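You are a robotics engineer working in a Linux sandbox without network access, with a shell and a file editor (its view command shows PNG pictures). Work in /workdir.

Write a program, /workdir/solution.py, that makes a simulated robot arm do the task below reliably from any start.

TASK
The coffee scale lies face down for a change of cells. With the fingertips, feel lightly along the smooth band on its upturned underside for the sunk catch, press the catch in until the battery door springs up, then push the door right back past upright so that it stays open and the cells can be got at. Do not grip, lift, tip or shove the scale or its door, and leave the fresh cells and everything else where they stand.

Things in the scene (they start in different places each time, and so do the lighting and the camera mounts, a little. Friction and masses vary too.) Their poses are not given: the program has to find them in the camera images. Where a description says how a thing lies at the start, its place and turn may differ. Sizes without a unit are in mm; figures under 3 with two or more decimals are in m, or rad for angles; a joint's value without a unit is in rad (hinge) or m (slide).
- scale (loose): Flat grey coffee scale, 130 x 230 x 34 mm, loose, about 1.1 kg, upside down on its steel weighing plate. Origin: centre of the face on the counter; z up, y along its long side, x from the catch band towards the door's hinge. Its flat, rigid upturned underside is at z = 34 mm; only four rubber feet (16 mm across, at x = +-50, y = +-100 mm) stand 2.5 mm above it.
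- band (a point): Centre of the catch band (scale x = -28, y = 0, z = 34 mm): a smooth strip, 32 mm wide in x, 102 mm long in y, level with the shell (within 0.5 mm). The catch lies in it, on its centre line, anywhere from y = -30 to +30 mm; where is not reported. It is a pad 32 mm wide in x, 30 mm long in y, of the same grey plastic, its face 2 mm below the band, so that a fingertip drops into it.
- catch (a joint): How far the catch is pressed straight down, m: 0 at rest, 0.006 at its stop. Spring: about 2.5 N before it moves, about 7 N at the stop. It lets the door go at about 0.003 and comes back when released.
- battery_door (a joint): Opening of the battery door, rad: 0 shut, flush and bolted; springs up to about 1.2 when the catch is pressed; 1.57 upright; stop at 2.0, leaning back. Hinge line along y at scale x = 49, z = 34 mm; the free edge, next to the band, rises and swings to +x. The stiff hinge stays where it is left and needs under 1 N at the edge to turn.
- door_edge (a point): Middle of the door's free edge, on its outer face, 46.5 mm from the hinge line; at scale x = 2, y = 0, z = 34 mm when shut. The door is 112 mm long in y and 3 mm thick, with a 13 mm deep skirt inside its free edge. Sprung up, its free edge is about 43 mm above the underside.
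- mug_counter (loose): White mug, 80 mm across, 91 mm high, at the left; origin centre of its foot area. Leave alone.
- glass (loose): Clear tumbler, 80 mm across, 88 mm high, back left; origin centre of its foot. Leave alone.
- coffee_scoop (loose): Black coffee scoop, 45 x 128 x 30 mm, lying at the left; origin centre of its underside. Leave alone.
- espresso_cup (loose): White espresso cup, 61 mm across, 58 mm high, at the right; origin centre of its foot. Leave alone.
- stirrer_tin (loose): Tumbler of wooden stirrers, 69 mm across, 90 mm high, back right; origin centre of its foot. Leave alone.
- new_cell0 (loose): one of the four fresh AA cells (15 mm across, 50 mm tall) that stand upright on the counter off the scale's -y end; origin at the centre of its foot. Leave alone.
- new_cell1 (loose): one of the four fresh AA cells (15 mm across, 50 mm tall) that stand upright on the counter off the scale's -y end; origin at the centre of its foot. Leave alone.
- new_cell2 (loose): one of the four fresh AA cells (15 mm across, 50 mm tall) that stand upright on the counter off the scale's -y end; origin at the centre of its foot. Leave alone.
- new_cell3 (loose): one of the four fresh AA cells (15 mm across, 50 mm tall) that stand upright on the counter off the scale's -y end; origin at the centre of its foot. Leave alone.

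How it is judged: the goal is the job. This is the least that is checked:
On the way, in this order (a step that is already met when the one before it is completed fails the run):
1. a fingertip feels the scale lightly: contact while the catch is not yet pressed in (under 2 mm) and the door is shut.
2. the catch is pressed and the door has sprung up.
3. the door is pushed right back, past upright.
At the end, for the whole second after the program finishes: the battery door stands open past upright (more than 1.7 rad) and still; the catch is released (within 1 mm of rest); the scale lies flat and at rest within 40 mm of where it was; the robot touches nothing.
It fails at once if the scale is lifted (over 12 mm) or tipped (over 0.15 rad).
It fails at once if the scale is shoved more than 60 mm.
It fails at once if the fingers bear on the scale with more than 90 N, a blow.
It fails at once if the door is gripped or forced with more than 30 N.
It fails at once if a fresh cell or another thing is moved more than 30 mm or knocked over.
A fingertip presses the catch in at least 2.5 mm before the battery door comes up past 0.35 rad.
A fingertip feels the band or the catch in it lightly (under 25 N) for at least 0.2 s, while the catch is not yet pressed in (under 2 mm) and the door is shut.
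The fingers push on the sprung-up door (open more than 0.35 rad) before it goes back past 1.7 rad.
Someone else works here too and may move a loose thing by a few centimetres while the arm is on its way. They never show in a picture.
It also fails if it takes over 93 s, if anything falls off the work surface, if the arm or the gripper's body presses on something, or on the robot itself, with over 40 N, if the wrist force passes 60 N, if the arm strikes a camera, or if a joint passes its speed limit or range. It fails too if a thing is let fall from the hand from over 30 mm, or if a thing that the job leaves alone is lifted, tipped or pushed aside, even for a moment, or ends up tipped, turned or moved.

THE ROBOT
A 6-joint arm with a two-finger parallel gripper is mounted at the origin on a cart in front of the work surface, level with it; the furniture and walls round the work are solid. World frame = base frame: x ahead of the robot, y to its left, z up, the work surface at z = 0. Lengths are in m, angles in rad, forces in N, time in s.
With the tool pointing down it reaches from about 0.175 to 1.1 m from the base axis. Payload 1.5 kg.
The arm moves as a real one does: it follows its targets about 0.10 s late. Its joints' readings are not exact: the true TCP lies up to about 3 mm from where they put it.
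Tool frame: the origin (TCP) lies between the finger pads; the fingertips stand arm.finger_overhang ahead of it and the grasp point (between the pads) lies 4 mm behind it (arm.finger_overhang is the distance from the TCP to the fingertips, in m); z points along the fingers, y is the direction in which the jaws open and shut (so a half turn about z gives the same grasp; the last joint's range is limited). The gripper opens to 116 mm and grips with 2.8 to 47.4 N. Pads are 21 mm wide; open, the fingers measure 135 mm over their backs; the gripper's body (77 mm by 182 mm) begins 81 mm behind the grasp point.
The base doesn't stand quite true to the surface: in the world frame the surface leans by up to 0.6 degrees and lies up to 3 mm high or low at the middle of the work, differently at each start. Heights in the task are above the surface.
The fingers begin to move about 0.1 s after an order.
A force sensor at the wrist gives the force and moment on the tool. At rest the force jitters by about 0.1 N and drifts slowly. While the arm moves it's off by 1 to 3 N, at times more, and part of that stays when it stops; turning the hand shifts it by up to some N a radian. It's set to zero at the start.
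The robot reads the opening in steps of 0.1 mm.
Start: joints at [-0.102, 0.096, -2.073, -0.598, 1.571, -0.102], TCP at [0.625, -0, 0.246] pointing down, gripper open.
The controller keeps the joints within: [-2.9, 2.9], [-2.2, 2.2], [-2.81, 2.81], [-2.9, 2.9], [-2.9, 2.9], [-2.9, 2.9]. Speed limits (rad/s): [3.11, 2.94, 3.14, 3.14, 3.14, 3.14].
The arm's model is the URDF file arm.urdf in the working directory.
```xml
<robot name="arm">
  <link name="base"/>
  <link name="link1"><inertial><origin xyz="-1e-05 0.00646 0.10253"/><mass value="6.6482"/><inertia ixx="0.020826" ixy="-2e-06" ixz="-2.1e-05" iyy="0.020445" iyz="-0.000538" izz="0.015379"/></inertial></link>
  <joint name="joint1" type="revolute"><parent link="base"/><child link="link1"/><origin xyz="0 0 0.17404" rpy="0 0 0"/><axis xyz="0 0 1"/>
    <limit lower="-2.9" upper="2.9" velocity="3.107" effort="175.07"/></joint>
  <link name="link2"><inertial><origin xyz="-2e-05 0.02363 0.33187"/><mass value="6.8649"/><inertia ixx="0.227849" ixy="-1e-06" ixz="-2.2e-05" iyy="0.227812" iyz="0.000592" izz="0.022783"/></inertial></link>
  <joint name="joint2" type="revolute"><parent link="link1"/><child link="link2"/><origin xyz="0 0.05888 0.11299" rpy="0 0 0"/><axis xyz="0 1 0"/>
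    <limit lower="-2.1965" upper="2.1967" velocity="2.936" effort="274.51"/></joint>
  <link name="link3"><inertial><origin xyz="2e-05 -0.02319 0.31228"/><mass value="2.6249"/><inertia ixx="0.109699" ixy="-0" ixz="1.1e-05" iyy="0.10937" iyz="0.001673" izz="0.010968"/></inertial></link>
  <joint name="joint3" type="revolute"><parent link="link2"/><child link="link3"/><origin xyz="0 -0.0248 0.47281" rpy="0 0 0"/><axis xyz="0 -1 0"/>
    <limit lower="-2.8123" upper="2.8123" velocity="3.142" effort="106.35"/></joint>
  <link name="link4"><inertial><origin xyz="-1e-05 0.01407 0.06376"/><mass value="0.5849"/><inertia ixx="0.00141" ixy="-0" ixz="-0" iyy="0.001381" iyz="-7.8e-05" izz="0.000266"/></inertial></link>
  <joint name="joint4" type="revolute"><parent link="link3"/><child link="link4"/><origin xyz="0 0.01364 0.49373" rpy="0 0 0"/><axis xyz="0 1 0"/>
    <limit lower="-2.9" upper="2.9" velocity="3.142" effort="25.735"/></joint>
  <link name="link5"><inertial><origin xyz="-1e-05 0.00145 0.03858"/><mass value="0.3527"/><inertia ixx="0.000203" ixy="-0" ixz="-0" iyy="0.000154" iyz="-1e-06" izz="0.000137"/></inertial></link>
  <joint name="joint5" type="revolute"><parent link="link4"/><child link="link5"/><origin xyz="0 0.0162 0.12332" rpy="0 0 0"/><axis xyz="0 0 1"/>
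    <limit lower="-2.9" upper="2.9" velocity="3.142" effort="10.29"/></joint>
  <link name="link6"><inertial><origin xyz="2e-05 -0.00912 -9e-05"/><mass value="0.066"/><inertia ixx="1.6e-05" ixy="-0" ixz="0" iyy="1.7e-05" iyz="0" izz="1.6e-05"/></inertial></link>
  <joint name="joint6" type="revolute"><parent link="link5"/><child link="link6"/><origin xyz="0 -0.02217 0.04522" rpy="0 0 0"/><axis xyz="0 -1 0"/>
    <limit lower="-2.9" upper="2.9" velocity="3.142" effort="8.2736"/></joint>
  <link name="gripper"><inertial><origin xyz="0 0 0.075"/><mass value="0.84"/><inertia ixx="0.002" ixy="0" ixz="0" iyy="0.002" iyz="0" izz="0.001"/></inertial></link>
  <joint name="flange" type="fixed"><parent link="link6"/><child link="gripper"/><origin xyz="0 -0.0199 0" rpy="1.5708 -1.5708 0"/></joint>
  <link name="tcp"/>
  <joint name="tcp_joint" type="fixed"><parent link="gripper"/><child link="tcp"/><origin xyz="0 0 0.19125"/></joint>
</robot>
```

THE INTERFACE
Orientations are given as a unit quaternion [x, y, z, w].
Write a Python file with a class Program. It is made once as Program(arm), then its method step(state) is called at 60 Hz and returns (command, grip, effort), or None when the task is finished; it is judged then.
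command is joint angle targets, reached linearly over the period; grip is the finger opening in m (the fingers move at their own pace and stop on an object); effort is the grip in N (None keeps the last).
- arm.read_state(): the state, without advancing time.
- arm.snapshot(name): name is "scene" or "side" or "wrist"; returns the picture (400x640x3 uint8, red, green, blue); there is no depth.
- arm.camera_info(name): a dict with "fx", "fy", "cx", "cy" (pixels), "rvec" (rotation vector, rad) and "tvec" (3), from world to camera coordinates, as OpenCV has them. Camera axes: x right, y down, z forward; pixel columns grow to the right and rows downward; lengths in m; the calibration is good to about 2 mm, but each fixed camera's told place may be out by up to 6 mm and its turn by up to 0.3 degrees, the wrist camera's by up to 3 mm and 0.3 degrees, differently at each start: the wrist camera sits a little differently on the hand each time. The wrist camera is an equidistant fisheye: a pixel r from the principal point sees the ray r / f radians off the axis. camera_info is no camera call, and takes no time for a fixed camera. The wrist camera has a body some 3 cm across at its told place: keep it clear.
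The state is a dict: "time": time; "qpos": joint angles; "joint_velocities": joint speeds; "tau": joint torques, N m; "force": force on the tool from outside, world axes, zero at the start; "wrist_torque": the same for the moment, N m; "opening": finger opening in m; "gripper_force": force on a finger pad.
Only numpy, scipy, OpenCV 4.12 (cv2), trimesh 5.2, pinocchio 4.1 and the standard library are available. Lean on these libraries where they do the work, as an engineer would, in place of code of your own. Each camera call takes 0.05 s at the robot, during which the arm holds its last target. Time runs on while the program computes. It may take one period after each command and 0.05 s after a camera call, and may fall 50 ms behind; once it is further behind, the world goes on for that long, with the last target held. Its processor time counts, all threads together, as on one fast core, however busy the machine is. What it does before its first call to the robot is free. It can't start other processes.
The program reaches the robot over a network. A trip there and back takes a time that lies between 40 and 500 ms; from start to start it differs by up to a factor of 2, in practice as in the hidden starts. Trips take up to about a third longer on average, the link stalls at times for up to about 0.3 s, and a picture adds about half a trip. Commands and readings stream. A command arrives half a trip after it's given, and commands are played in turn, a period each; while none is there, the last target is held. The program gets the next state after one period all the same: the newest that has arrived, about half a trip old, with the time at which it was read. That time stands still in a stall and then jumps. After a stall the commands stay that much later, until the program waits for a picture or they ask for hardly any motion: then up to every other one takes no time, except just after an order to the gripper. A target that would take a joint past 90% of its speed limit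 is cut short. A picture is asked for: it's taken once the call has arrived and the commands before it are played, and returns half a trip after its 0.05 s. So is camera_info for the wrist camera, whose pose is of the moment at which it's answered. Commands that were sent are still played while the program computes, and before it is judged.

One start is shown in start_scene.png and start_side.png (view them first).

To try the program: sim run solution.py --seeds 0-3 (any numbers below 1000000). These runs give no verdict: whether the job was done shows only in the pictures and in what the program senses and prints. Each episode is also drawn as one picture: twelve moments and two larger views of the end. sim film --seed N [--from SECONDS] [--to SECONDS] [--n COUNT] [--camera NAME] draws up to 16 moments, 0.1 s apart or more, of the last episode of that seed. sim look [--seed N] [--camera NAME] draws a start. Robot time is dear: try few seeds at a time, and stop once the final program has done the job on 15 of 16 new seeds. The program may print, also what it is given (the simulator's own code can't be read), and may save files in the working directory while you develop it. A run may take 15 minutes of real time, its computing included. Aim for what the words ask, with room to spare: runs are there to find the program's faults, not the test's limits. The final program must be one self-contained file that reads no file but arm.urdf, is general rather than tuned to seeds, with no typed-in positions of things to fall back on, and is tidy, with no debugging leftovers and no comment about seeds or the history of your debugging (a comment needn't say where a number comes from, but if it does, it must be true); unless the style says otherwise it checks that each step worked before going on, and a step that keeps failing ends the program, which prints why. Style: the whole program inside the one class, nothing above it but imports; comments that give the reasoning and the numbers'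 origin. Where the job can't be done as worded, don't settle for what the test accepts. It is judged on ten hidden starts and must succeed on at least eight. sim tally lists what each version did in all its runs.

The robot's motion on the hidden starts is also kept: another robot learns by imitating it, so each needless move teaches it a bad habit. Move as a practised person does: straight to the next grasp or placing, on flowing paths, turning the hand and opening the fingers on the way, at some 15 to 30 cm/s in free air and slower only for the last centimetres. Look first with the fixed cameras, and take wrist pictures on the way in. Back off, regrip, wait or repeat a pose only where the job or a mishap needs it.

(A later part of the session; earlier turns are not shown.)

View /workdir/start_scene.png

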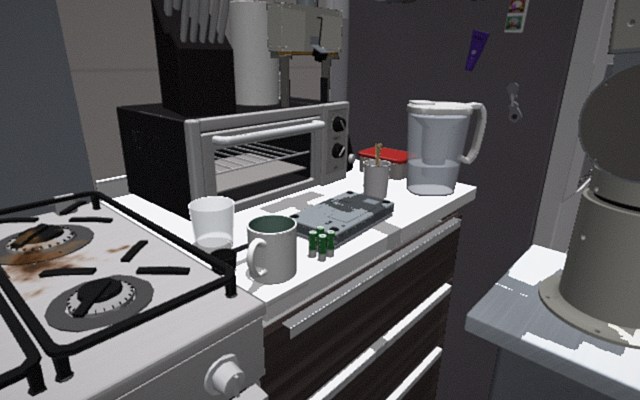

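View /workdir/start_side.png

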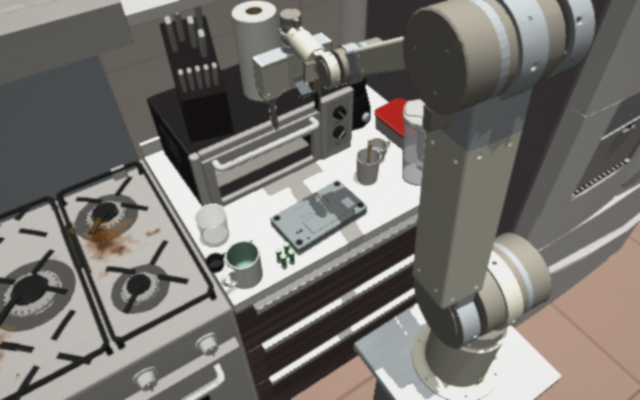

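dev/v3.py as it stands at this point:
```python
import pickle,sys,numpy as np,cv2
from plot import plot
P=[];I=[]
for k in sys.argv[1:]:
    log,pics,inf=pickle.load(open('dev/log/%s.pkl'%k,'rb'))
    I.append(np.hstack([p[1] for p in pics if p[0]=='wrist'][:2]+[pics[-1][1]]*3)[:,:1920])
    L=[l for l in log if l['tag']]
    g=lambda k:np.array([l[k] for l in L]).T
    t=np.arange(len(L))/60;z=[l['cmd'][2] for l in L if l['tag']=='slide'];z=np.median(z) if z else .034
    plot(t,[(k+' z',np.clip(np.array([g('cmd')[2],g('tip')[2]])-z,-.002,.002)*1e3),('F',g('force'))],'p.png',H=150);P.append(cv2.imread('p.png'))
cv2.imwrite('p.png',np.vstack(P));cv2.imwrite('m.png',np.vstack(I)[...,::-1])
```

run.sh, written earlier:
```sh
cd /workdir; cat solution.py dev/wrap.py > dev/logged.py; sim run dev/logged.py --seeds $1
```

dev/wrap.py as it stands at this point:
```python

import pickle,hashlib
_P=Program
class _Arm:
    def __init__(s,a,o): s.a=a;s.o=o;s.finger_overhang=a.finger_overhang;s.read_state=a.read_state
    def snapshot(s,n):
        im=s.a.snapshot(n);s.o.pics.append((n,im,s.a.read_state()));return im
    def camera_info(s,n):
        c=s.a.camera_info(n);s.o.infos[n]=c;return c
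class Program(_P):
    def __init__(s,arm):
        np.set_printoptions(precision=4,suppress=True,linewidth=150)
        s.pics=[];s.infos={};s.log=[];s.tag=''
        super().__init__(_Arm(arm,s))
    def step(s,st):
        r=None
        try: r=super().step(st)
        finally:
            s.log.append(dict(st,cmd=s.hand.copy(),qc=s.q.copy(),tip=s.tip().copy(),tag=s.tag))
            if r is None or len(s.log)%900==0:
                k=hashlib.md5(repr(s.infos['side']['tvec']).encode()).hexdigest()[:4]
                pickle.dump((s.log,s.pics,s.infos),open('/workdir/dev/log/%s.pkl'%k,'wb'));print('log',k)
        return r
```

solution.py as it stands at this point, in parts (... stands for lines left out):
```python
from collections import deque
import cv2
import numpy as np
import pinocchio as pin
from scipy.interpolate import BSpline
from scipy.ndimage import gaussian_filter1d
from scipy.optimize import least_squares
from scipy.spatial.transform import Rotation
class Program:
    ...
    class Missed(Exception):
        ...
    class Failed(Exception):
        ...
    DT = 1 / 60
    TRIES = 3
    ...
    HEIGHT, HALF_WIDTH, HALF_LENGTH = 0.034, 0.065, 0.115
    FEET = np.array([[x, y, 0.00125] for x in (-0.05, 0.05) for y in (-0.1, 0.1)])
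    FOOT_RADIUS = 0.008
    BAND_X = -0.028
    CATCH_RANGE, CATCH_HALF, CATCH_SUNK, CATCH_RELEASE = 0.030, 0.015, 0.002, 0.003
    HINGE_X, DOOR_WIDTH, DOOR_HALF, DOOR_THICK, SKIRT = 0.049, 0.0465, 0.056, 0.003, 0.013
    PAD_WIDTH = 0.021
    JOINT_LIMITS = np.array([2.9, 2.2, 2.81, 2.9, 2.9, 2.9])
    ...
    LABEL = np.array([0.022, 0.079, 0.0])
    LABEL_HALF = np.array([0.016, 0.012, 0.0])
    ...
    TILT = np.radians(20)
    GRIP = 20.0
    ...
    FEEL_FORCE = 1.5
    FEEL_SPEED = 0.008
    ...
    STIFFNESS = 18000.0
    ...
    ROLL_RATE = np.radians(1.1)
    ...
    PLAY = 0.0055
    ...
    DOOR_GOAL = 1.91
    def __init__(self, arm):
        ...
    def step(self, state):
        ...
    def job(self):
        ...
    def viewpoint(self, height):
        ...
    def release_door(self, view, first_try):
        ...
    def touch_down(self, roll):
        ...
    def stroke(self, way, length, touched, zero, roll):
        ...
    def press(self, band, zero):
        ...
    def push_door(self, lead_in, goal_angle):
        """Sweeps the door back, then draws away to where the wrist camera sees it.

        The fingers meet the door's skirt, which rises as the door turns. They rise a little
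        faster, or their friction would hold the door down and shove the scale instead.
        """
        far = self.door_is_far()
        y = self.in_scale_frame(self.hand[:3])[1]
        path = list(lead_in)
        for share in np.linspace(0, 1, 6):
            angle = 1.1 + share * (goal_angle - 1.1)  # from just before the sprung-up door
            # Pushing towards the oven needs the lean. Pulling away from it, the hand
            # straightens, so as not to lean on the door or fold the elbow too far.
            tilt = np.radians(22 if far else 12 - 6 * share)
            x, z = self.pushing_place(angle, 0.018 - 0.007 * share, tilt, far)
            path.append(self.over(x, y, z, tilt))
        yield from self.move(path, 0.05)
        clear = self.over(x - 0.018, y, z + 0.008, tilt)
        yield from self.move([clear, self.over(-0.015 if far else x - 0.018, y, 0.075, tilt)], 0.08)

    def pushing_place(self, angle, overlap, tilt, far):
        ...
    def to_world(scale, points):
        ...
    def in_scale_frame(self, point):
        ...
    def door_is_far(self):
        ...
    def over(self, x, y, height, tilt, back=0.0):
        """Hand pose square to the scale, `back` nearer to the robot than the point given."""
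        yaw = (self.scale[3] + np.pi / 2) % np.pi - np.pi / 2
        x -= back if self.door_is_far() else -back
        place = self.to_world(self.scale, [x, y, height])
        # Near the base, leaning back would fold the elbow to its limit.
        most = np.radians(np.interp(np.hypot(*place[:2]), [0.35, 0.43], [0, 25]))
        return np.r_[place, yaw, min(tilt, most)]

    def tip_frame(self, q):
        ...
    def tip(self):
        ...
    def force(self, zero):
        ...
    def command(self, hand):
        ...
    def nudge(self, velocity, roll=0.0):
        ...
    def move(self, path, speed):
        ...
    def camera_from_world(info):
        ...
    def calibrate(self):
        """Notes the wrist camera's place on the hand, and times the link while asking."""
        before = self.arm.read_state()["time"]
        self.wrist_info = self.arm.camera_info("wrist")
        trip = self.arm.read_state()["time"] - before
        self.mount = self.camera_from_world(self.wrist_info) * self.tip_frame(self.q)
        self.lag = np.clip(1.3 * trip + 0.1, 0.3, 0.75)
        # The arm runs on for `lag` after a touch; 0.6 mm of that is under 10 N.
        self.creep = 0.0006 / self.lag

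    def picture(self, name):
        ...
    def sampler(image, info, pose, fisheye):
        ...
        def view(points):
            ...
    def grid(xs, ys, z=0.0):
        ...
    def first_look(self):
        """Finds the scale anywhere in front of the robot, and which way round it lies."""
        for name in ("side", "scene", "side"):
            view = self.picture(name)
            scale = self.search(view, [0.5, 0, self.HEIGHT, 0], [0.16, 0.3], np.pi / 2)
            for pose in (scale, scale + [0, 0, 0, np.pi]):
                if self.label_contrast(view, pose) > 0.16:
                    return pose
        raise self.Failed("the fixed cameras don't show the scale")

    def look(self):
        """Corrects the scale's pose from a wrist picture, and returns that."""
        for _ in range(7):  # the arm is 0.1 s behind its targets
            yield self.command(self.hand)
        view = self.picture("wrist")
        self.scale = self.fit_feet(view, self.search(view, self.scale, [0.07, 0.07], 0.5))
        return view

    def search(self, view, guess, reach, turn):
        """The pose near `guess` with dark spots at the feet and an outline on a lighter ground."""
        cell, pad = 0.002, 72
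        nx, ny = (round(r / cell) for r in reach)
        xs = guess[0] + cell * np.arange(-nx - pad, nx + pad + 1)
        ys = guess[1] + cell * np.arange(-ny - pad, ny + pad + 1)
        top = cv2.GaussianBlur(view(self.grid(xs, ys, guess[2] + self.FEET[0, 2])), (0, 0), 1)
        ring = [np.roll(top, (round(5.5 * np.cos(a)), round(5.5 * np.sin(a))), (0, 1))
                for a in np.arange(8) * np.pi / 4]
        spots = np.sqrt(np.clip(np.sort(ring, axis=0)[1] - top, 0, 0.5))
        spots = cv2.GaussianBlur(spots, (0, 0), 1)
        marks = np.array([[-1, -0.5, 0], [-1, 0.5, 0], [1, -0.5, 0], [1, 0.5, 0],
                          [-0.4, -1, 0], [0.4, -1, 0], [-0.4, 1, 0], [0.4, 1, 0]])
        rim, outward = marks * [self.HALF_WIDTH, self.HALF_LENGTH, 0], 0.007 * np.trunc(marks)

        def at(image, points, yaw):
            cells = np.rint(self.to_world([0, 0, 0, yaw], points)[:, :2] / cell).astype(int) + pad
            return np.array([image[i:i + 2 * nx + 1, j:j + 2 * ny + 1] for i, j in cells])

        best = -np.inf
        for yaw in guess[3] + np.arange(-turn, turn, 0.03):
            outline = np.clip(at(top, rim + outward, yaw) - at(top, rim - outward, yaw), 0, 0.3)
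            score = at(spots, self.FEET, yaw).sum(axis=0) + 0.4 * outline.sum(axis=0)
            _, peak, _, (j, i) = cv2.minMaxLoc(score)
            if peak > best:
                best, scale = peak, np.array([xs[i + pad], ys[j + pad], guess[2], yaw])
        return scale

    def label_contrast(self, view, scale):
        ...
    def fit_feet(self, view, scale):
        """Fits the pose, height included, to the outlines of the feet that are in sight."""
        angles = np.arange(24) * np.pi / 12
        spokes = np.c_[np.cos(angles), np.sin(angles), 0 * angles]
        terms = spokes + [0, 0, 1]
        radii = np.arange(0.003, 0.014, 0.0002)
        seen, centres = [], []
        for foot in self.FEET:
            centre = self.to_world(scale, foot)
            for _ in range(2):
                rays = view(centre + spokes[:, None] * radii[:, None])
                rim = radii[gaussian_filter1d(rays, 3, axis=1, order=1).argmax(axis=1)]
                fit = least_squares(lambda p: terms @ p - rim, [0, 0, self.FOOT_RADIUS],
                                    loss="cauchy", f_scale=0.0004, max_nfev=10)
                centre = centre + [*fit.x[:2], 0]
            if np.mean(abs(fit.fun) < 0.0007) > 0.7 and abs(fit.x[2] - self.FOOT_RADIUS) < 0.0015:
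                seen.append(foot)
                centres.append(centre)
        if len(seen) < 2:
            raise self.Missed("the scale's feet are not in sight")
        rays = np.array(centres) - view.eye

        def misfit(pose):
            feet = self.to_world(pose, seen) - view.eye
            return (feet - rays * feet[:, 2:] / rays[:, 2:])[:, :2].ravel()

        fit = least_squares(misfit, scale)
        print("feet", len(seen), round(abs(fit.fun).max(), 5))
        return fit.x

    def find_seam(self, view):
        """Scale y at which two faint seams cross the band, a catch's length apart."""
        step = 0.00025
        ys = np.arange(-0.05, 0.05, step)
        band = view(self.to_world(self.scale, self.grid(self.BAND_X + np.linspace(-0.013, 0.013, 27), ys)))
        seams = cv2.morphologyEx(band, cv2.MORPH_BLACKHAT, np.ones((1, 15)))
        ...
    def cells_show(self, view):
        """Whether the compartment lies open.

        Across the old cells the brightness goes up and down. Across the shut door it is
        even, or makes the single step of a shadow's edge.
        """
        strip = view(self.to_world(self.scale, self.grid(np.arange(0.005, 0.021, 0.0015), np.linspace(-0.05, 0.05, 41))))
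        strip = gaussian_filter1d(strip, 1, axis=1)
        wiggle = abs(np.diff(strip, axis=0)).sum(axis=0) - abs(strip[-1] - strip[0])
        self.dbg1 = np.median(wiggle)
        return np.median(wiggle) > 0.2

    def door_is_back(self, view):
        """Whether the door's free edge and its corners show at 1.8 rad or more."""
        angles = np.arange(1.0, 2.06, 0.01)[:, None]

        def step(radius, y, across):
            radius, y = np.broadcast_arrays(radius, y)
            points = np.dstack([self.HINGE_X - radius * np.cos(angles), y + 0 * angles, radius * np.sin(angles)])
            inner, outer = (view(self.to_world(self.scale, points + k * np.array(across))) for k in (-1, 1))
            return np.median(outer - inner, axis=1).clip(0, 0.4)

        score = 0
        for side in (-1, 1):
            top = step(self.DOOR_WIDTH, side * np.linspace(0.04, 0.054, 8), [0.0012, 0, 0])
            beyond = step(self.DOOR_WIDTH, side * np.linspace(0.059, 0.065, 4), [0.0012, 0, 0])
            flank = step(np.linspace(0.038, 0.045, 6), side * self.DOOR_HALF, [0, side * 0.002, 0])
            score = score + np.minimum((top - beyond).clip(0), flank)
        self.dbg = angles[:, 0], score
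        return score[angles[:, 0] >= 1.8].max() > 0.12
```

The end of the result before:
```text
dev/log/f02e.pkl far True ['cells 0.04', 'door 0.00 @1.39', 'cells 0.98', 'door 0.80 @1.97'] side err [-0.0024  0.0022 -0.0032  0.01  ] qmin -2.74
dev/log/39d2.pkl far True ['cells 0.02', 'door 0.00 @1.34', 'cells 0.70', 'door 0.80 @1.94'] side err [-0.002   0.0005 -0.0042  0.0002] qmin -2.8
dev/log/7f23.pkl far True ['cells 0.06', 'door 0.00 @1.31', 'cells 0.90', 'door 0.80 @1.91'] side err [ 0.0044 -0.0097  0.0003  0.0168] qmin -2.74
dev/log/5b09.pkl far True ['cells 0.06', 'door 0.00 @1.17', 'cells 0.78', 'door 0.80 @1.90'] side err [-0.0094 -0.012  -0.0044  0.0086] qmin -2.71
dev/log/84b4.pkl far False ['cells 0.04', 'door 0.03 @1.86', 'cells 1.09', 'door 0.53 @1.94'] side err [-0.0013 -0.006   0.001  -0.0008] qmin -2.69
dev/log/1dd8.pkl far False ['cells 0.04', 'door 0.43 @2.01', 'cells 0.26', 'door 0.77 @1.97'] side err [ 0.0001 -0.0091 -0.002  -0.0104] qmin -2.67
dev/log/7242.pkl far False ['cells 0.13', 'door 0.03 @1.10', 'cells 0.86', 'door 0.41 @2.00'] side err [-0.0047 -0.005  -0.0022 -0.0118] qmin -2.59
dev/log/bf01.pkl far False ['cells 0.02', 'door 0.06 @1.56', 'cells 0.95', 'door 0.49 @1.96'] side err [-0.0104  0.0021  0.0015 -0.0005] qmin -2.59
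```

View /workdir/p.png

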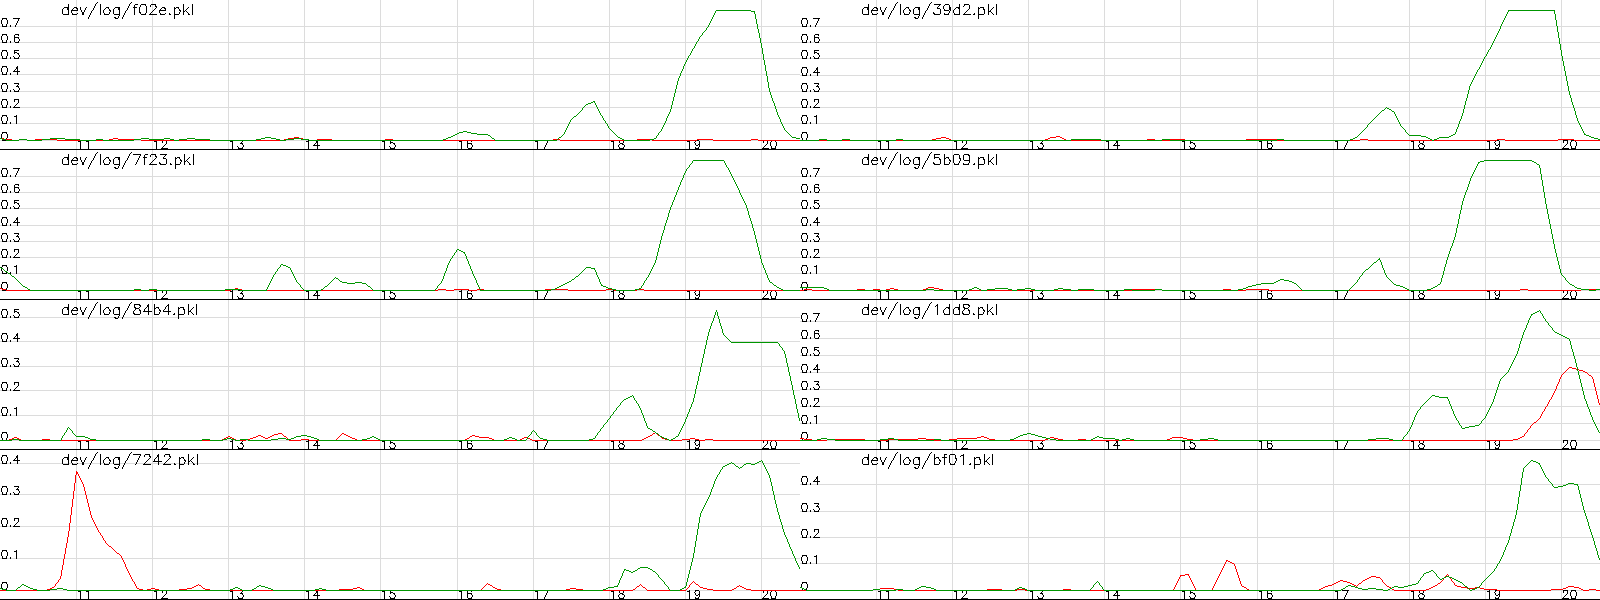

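```bash
cd /workdir; cat > dev/t4.py <<'E'
exec(open('dev/t2.py').read().split("out=[]")[0])
from scipy.ndimage import gaussian_filter1d
for f in sorted(glob.glob('dev/log/*'),key=os.path.getmtime)[1:]:
    log,pics,inf=pickle.load(open(f,'rb'))
    class A:
        finger_overhang=.008
        def read_state(s):return s.st
        def snapshot(s,n):return s.im
        def camera_info(s,n):return inf[n]
    a=A();a.st=pics[0][2];a.im=pics[0][1];p=P(a);p.calibrate();p.scale=p.first_look();r=[]
    W=[x for x in pics if x[0]=='wrist']
    for n,a.im,a.st in (W[0],W[-1]):
        v=p.picture(n);p.scale=p.fit_feet(v,p.search(v,p.scale,[.07,.07],.5));o=[]
        for x0,x1 in((.005,.021),(.005,.03),(.005,.044)):
            S=v(p.to_world(p.scale,p.grid(np.arange(x0,x1,.0015),np.linspace(-.05,.05,41))));S=gaussian_filter1d(S,1,axis=1)
            w=abs(np.diff(S,axis=0)).sum(0)-abs(S[-1]-S[0]);o+=[np.percentile(w,30),np.median(w)]
        r.append(np.round(o,2))
    print(*r)
E
python3 dev/t4.py | grep -v feet
cat > dev/t5.py <<'E'
exec(open('dev/t3.py').read().split("p=P(A())")[0])
import itertools
for x in(.42,.44,.47,.52,.56):
  q3=0;vm=0;clear=1
  for y,yaw,k in itertools.product((-.1,0,.12),(-.4,0,.4),(0,np.pi)):
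    p=P(A());P.JOINT_LIMITS=9;p.scale=np.array([x,y,.034,yaw+k]);Q=[];H=[]
    def run(g):
        for c in g:Q.append(c[0]);H.append(p.hand)
    goal=p.viewpoint(.04);run(p.move([p.hand+[-.12,0,0,0,0],goal+[0,0,.1,0,0],goal],.16))
    s=p.over(p.BAND_X,0,-.007,p.TILT,.0085);s[4]+=.09;run(p.move([s+[0,0,.015,0,0],s],.06))
    run(p.push_door([p.hand+[0,0,z,0,0] for z in(.005,.01,.016)],1.91))
    Q=np.array(Q);q3=min(q3,Q[:,2].min());vm=max(vm,abs(np.diff(Q,axis=0)).max()*60)
    # distance of gripper body and camera from the oven handle (line along y)
    pts=np.array([[.0385+.0105,yy,zz] for yy in(-.091,.091) for zz in np.arange(-.19,-.09,.01)]+[[.066+.0105+.015,-.0186,-.18]])
    for q in Q[::3]:
        T=p.tip_frame(q);W=pts@T.rotation.T+T.translation
        clear=min(clear,np.hypot(W[:,0]-.612,W[:,2]-.195).min()-.009)
  print(x,round(q3,3),round(vm,2),round(clear,3))
E
python3 dev/t5.py
```

```text
[0.04 0.04 0.07 0.07 0.11 0.13] [0.39 0.98 0.57 1.23 1.96 2.46]
[0.01 0.02 0.02 0.03 0.05 0.06] [0.27 0.7  0.88 1.2  1.52 2.29]
[0.05 0.06 0.07 0.08 0.13 0.14] [0.39 0.9  0.58 1.11 1.88 2.23]
[0.04 0.06 0.07 0.08 0.12 0.14] [0.41 0.78 0.63 1.08 1.91 2.3 ]
[0.03 0.04 0.06 0.07 0.12 0.18] [1.03 1.09 1.97 2.06 2.09 2.22]
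[0.03 0.04 0.08 0.1  0.2  0.22] [0.18 0.26 0.75 0.96 1.02 1.09]
[0.1  0.13 0.18 0.21 0.32 0.38] [0.79 0.86 0.81 1.01 1.5  2.81]
[0.01 0.02 0.02 0.03 0.06 0.08] [0.86 0.95 1.34 1.51 2.26 2.38]
0.42 -2.793 1.79 0.108
0.44 -2.786 1.8 0.088
0.47 -2.774 1.9 0.059
0.52 -2.69 2.14 0.013
0.56 -2.604 2.29 -0.007
```

```bash
cd /workdir; python3 - <<'E'
s=open('solution.py').read()
s=s.replace("np.radians(22 if far else 12 - 6 * share)","np.radians(20 + 8 * share if far else 14 - 8 * share)")
s=s.replace("[0.35, 0.43], [0, 25]","[0.35, 0.45], [0, 30]")
a=s.index("        strip = view(");b=s.index("    def door_is_back")
s=s[:a]+'''        points = self.grid(np.arange(0.005, 0.030, 0.0015), np.linspace(-0.05, 0.05, 41))
        strip = gaussian_filter1d(view(self.to_world(self.scale, points)), 1, axis=1)
        wiggle = abs(np.diff(strip, axis=0)).sum(axis=0) - abs(strip[-1] - strip[0])
        return np.median(wiggle) > 0.5  # measured: about 0.1 when shut, 1 or more when open

'''+s[b:]
a=s.index("    def door_is_back")
s=s[:a]+'''    def door_is_back(self, view):
        """Whether a top corner of the door shows, against the counter, well past upright."""
        angles = np.arange(1.82, 2.05, 0.01)[:, None]

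        def brightening(radius, y, across):
            """For each angle, the step in brightness across a line of points on the door."""
            points = np.dstack(np.broadcast_arrays(
                self.HINGE_X - radius * np.cos(angles), y, radius * np.sin(angles)))
            inner, outer = (view(self.to_world(self.scale, points + k * np.array(across))) for k in (-1, 1))
            return np.median(outer - inner, axis=1).clip(0, 0.4)

        score = 0
        for side in (-1, 1):
            # A line that runs on past the corner, like the counter's edge, is not the door.
            top = brightening(self.DOOR_WIDTH, side * np.linspace(0.040, 0.054, 8), [0.0012, 0, 0])
            beyond = brightening(self.DOOR_WIDTH, side * np.linspace(0.059, 0.065, 4), [0.0012, 0, 0])
            flank = brightening(np.linspace(0.038, 0.045, 6), side * self.DOOR_HALF, [0, side * 0.002, 0])
            score = score + np.minimum((top - beyond).clip(0), flank)
        return score.max() > 0.12
'''
s=s.replace('''        fit = least_squares(misfit, scale)
        print("feet", len(seen), round(abs(fit.fun).max(), 5))
        return fit.x
''','''        fit = least_squares(misfit, scale)
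        if abs(fit.fun).max() > 0.002 or abs(fit.x[2] - self.HEIGHT) > 0.012:
            raise self.Missed("the spots seen don't fit the scale's feet")
        return fit.x
''')
s=s.replace('''        # The arm runs on for `lag` after a touch; 0.6 mm of that is under 10 N.
''','''        # The arm runs on for `lag` after a touch; 0.6 mm of that makes under 10 N.
''')
s=s.replace('''        self.lag = np.clip(''','''        # From command to reading: a trip, a third more on average, and the arm's own 0.1 s.
        self.lag = np.clip(''')
s=s.replace('''            scale = self.search(view, [0.5, 0,''','''            # The window is the free stretch of counter in front of the robot.
            scale = self.search(view, [0.5, 0,''')
s=s.replace('''        ring = [np.roll''','''        # A foot is darker than nearly all of a ring round it. Ratios of brightness, capped,
        # let a foot in shadow count about as much as one in the light.
        ring = [np.roll''')
s=s.replace('''        seen, centres = [], []
''','''        # Along each spoke the rim is the steepest brightening; a robust fit of
        # (shift x, shift y, radius) to those gives the foot's centre.
        seen, centres = [], []
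''')
s=s.replace('''        rays = np.array(centres) - view.eye
''','''        # The feet lie on these rays; their known spacing fixes how far along.
        rays = np.array(centres) - view.eye
''')
s=s.replace("and returns that.","and returns the picture.").replace("Finds the scale anywhere in front of the robot, and which way round it lies.","Finds the scale, and which way round it lies, with the fixed cameras.")
open('solution.py','w').write(s)

w=open('dev/wrap.py').read()
w=w[:w.index("    def step(s,st)")]+'''    def touch_down(s,r):
        s.tag='down';b=yield from super().touch_down(r);print(' touch-vision %.1f lag %.2f'%((b[0]-s.scale[2])*1e3,s.lag));return b
    def stroke(s,*a):
        s.tag='slide';b=yield from super().stroke(*a);print(' stop-seam %.1f'%((s.in_scale_frame(s.hand[:3])[1]-s.seam)*np.sign(s.seam)*1e3),'seam %.4f'%s.seam);s.tag='press';return b
    def find_seam(s,v):
        s.seam=super().find_seam(v);return s.seam
    def push_door(s,*a):
        s.tag='push';yield from super().push_door(*a);s.tag=''
    def look(s):
        o=s.scale.copy();v=yield from super().look();print(' look',s.scale,'d',((s.scale-o)*1e3).round(1));return v
    def door_is_back(s,v):
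        A=np.arange(1.3,2.08,.005)[:,None];y=np.r_[np.linspace(-.054,-.035,9),np.linspace(.035,.054,9)]
        p=np.dstack(np.broadcast_arrays(.049-.0465*np.cos(A),y,.0465*np.sin(A)))
        d=(v(s.to_world(s.scale,p+[.0007,0,0]))-v(s.to_world(s.scale,p-[.0007,0,0]))).mean(1)
        r=super().door_is_back(v);print(' door edge at %.2f'%A[d.argmax(),0],r);return r
'''+w[w.index("    def step(s,st)"):]
w=w.replace(";print('log',k)",";r is None and print('log',k)")
open('dev/wrap.py','w').write(w)
E
python3 dev/t5.py
# fault injection: scale moved before the first wrist look, moved after it, and a short push
cat > dev/fault.py <<'E'
_Q=Program
class Program(_Q):
    n=0;m=0
    def first_look(s):
        return super().first_look()+[.03,-.025,0,.1]
    def find_seam(s,v):
        c=super().find_seam(v);s.n+=1
        return c-np.sign(c)*.02 if s.n==1 and abs(c)>.021 else c
    def push_door(s,l,g):
        s.m+=1;yield from super().push_door(l,1.6 if s.m==1 else g)
E
cat solution.py dev/wrap.py dev/fault.py > dev/faulty.py; sim run dev/faulty.py --seeds 3,5 | tee dev/out.txt;  python3 dev/v3.py $(grep -o 'log ....' dev/out.txt | cut -c5- | uniq)
```

View /workdir/p.png

```text
0.42 -2.791 1.74 0.117
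0.44 -2.784 1.76 0.097
0.47 -2.77 1.9 0.068
0.52 -2.69 2.14 0.022
0.56 -2.604 2.29 -0.009
seed 3: ran (32.36 s, 0.14 s of it while the program computed)
  peaks (forces smoothed over 0.04 s; joint_speed as a share of its limit): {'wrist_N': 7.66, 'joint_speed': 0.54}
  printed:
     look [0.4698 0.0107 0.0297 0.0793] d [-32.2  25.7  -4.3 -99.9]
     look [0.4682 0.0109 0.0287 0.0785] d [-1.6  0.2 -1.1 -0.9]
     touch-vision 0.4 lag 0.30
    Missed: the fingertip did not drop into the catch
     look [0.4695 0.0111 0.0294 0.0802] d [1.4 0.3 0.7 1.7]
     touch-vision -0.5 lag 0.30
     stop-seam -1.9 seam -0.0245
     look [0.4696 0.0114 0.0287 0.0819] d [ 0.   0.3 -0.1  1.7]
     door edge at 1.33 False
     look [0.4699 0.011  0.0293 0.0813] d [ 0.3 -0.4  0.6 -0.6]
     door edge at 1.96 True
    The battery door stands open.
    log 39d2
seed 5: ran (32.93 s, 0.13 s of it while the program computed)
  peaks (forces smoothed over 0.04 s; joint_speed as a share of its limit): {'wrist_N': 7.05, 'joint_speed': 0.6}
  printed:
     look [ 0.5015 -0.0515  0.0302  2.9713] d [ -26.5   19.5   -3.8 -109.5]
     look [ 0.5001 -0.051   0.0305  2.9709] d [-1.4  0.6  0.3 -0.4]
     touch-vision 0.1 lag 0.30
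    Missed: the fingertip did not drop into the catch
     look [ 0.4996 -0.0523  0.029   2.9719] d [-0.5 -1.3 -1.5  1. ]
     touch-vision 1.8 lag 0.30
     stop-seam 1.1 seam -0.0265
     look [ 0.4998 -0.0517  0.0292  2.971 ] d [ 0.3  0.6 -1.5 -0.9]
     door edge at 1.44 False
     look [ 0.5004 -0.0519  0.0295  2.9705] d [ 0.6 -0.2  0.4 -0.5]
     door edge at 1.99 True
    The battery door stands open.
    log a062
seed 3 drawn, picture: /workdir/pics/film_16_3.png
seed 5 drawn, picture: /workdir/pics/film_16_5.png
2 run
```

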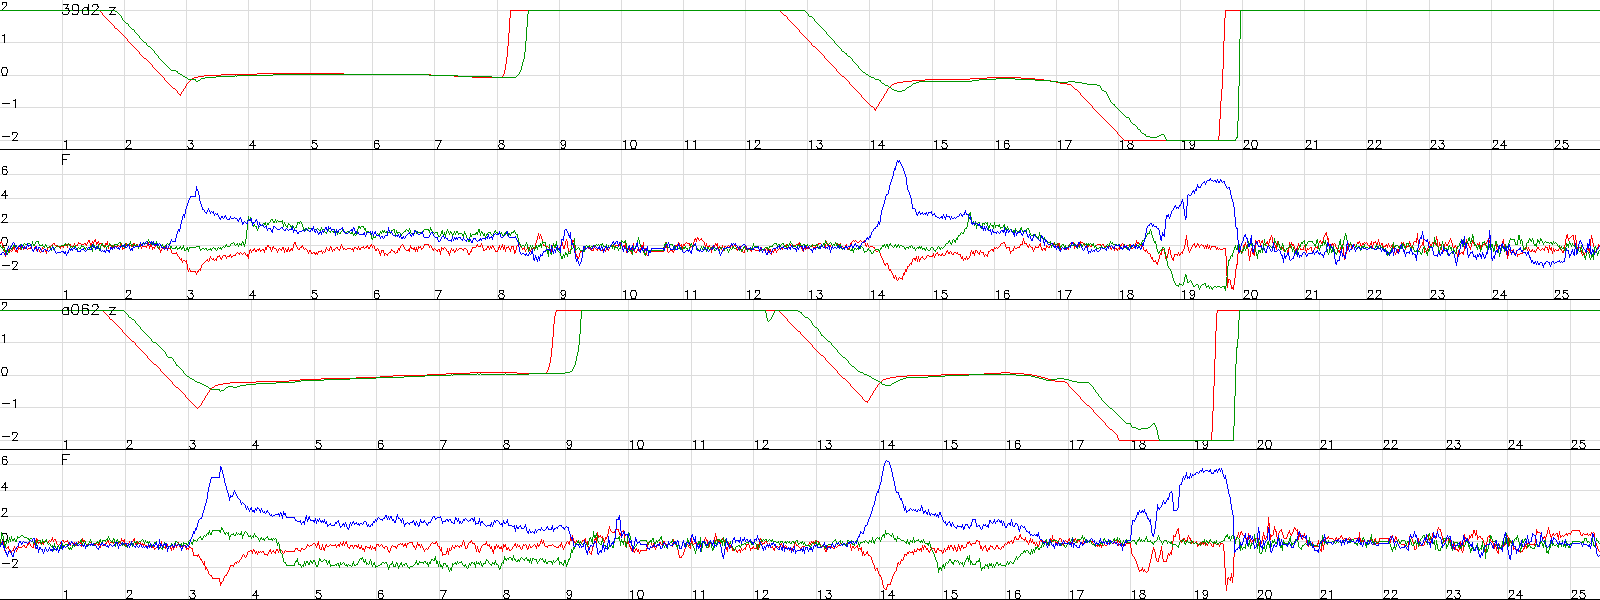

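```bash
cd /workdir; sh dev/run.sh 100-107 | tee dev/out.txt | grep -v -e printed -e drawn;  python3 dev/v3.py $(grep -o 'log ....' dev/out.txt | cut -c5- | uniq); python3 -c "
import cv2,numpy as np
m=cv2.imread('m.png')[:,:1280];cv2.imwrite('m.png',cv2.resize(np.hstack([m[:1600],m[1600:]]),None,fx=.75,fy=.75))
p=cv2.imread('p.png');cv2.imwrite('p.png',cv2.resize(p,None,fx=1,fy=.75,interpolation=cv2.INTER_AREA))"
```

View /workdir/p.png

View /workdir/m.png

```text
seed 100: ran (15.86 s, 0.07 s of it while the program computed)
  peaks (forces smoothed over 0.04 s; joint_speed as a share of its limit): {'wrist_N': 6.44, 'joint_speed': 0.54}
     look [0.497  0.0434 0.0306 0.2573] d [ 1.  -6.6 -3.4 -1.9]
     touch-vision 1.5 lag 0.30
     stop-seam -0.9 seam 0.0283
     look [0.497  0.0427 0.0296 0.2586] d [ 0.  -0.6 -2.3  1.2]
     door edge at 1.89 True
    The battery door stands open.
    log 9a83
seed 101: ran (16.91 s, 0.06 s of it while the program computed)
  peaks (forces smoothed over 0.04 s; joint_speed as a share of its limit): {'wrist_N': 7.72, 'joint_speed': 0.66}
     look [ 0.5264 -0.0257  0.0304  3.0316] d [-3.6  0.3 -3.6 -9.2]
     touch-vision 0.2 lag 0.30
     stop-seam -0.8 seam -0.0127
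     look [ 0.526  -0.0253  0.0308  3.0335] d [-0.4  0.4  0.4  1.9]
     door edge at 1.97 True
    The battery door stands open.
    log a80e
seed 102: ran (16.47 s, 0.07 s of it while the program computed)
  peaks (forces smoothed over 0.04 s; joint_speed as a share of its limit): {'wrist_N': 7.07, 'joint_speed': 0.57}
     look [ 0.5228 -0.0213  0.0275  0.1157] d [ 2.8  4.7 -6.5  6.5]
     touch-vision 2.6 lag 0.30
     stop-seam -1.0 seam 0.0110
     look [ 0.5227 -0.0225  0.0268  0.1208] d [-0.1 -1.2 -3.3  5.1]
     door edge at 1.99 True
    The battery door stands open.
    log cf08
seed 103: ran (17.87 s, 0.13 s of it while the program computed)
  peaks (forces smoothed over 0.04 s; joint_speed as a share of its limit): {'wrist_N': 8.81, 'joint_speed': 0.51}
     look [ 0.5209 -0.0687  0.0282  3.504 ] d [  2.9 -12.7  -5.8 -16.8]
     touch-vision 1.4 lag 0.30
     stop-seam -1.9 seam 0.0215
     look [ 0.5223 -0.07    0.0288  3.4983] d [ 1.4 -1.3 -0.9 -5.7]
     door edge at 1.98 True
    The battery door stands open.
    log fea3
seed 104: ran (16.13 s, 0.05 s of it while the program computed)
  peaks (forces smoothed over 0.04 s; joint_speed as a share of its limit): {'wrist_N': 6.84, 'joint_speed': 0.53}
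     look [ 0.4968  0.0482  0.0316 -0.2269] d [ 2.8 -1.8 -2.4 -6.1]
     touch-vision 0.8 lag 0.30
     stop-seam -3.0 seam -0.0075
     look [ 0.4965  0.0481  0.0305 -0.2287] d [-0.2 -0.1 -1.8 -1.8]
     door edge at 1.90 True
    The battery door stands open.
    log 0787
seed 105: ran (18.12 s, 0.11 s of it while the program computed)
  peaks (forces smoothed over 0.04 s; joint_speed as a share of its limit): {'wrist_N': 7.04, 'joint_speed': 0.65}
     look [ 0.5246 -0.0368  0.0359  2.9604] d [-1.4  1.2  1.9  9.6]
     touch-vision -0.9 lag 0.30
     stop-seam 2.0 seam -0.0065
     look [ 0.5243 -0.036   0.0353  2.9623] d [-0.3  0.8  0.5  1.9]
     door edge at 1.93 True
    The battery door stands open.
    log 029c
seed 106: ran (18.02 s, 0.13 s of it while the program computed)
  peaks (forces smoothed over 0.04 s; joint_speed as a share of its limit): {'wrist_N': 9.12, 'joint_speed': 0.55}
     look [ 0.4999 -0.0502  0.0317 -0.0262] d [ -2.1  -2.2  -2.3 -15.4]
     touch-vision -0.3 lag 0.30
     stop-seam -0.5 seam 0.0275
     look [ 0.4996 -0.0514  0.0303 -0.0276] d [-0.3 -1.2 -0.9 -1.4]
     door edge at 1.92 True
    The battery door stands open.
    log a557
seed 107: ran (16.75 s, 0.07 s of it while the program computed)
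  peaks (forces smoothed over 0.04 s; joint_speed as a share of its limit): {'wrist_N': 7.26, 'joint_speed': 0.63}
     look [0.5165 0.0314 0.0306 3.3257] d [ -1.5  -8.6  -3.4 -15.1]
     touch-vision 1.3 lag 0.30
     stop-seam -0.5 seam -0.0005
     look [0.5157 0.0307 0.0306 3.323 ] d [-0.8 -0.7 -1.1 -2.7]
     door edge at 1.94 True
    The battery door stands open.
    log 1157
8 run
```

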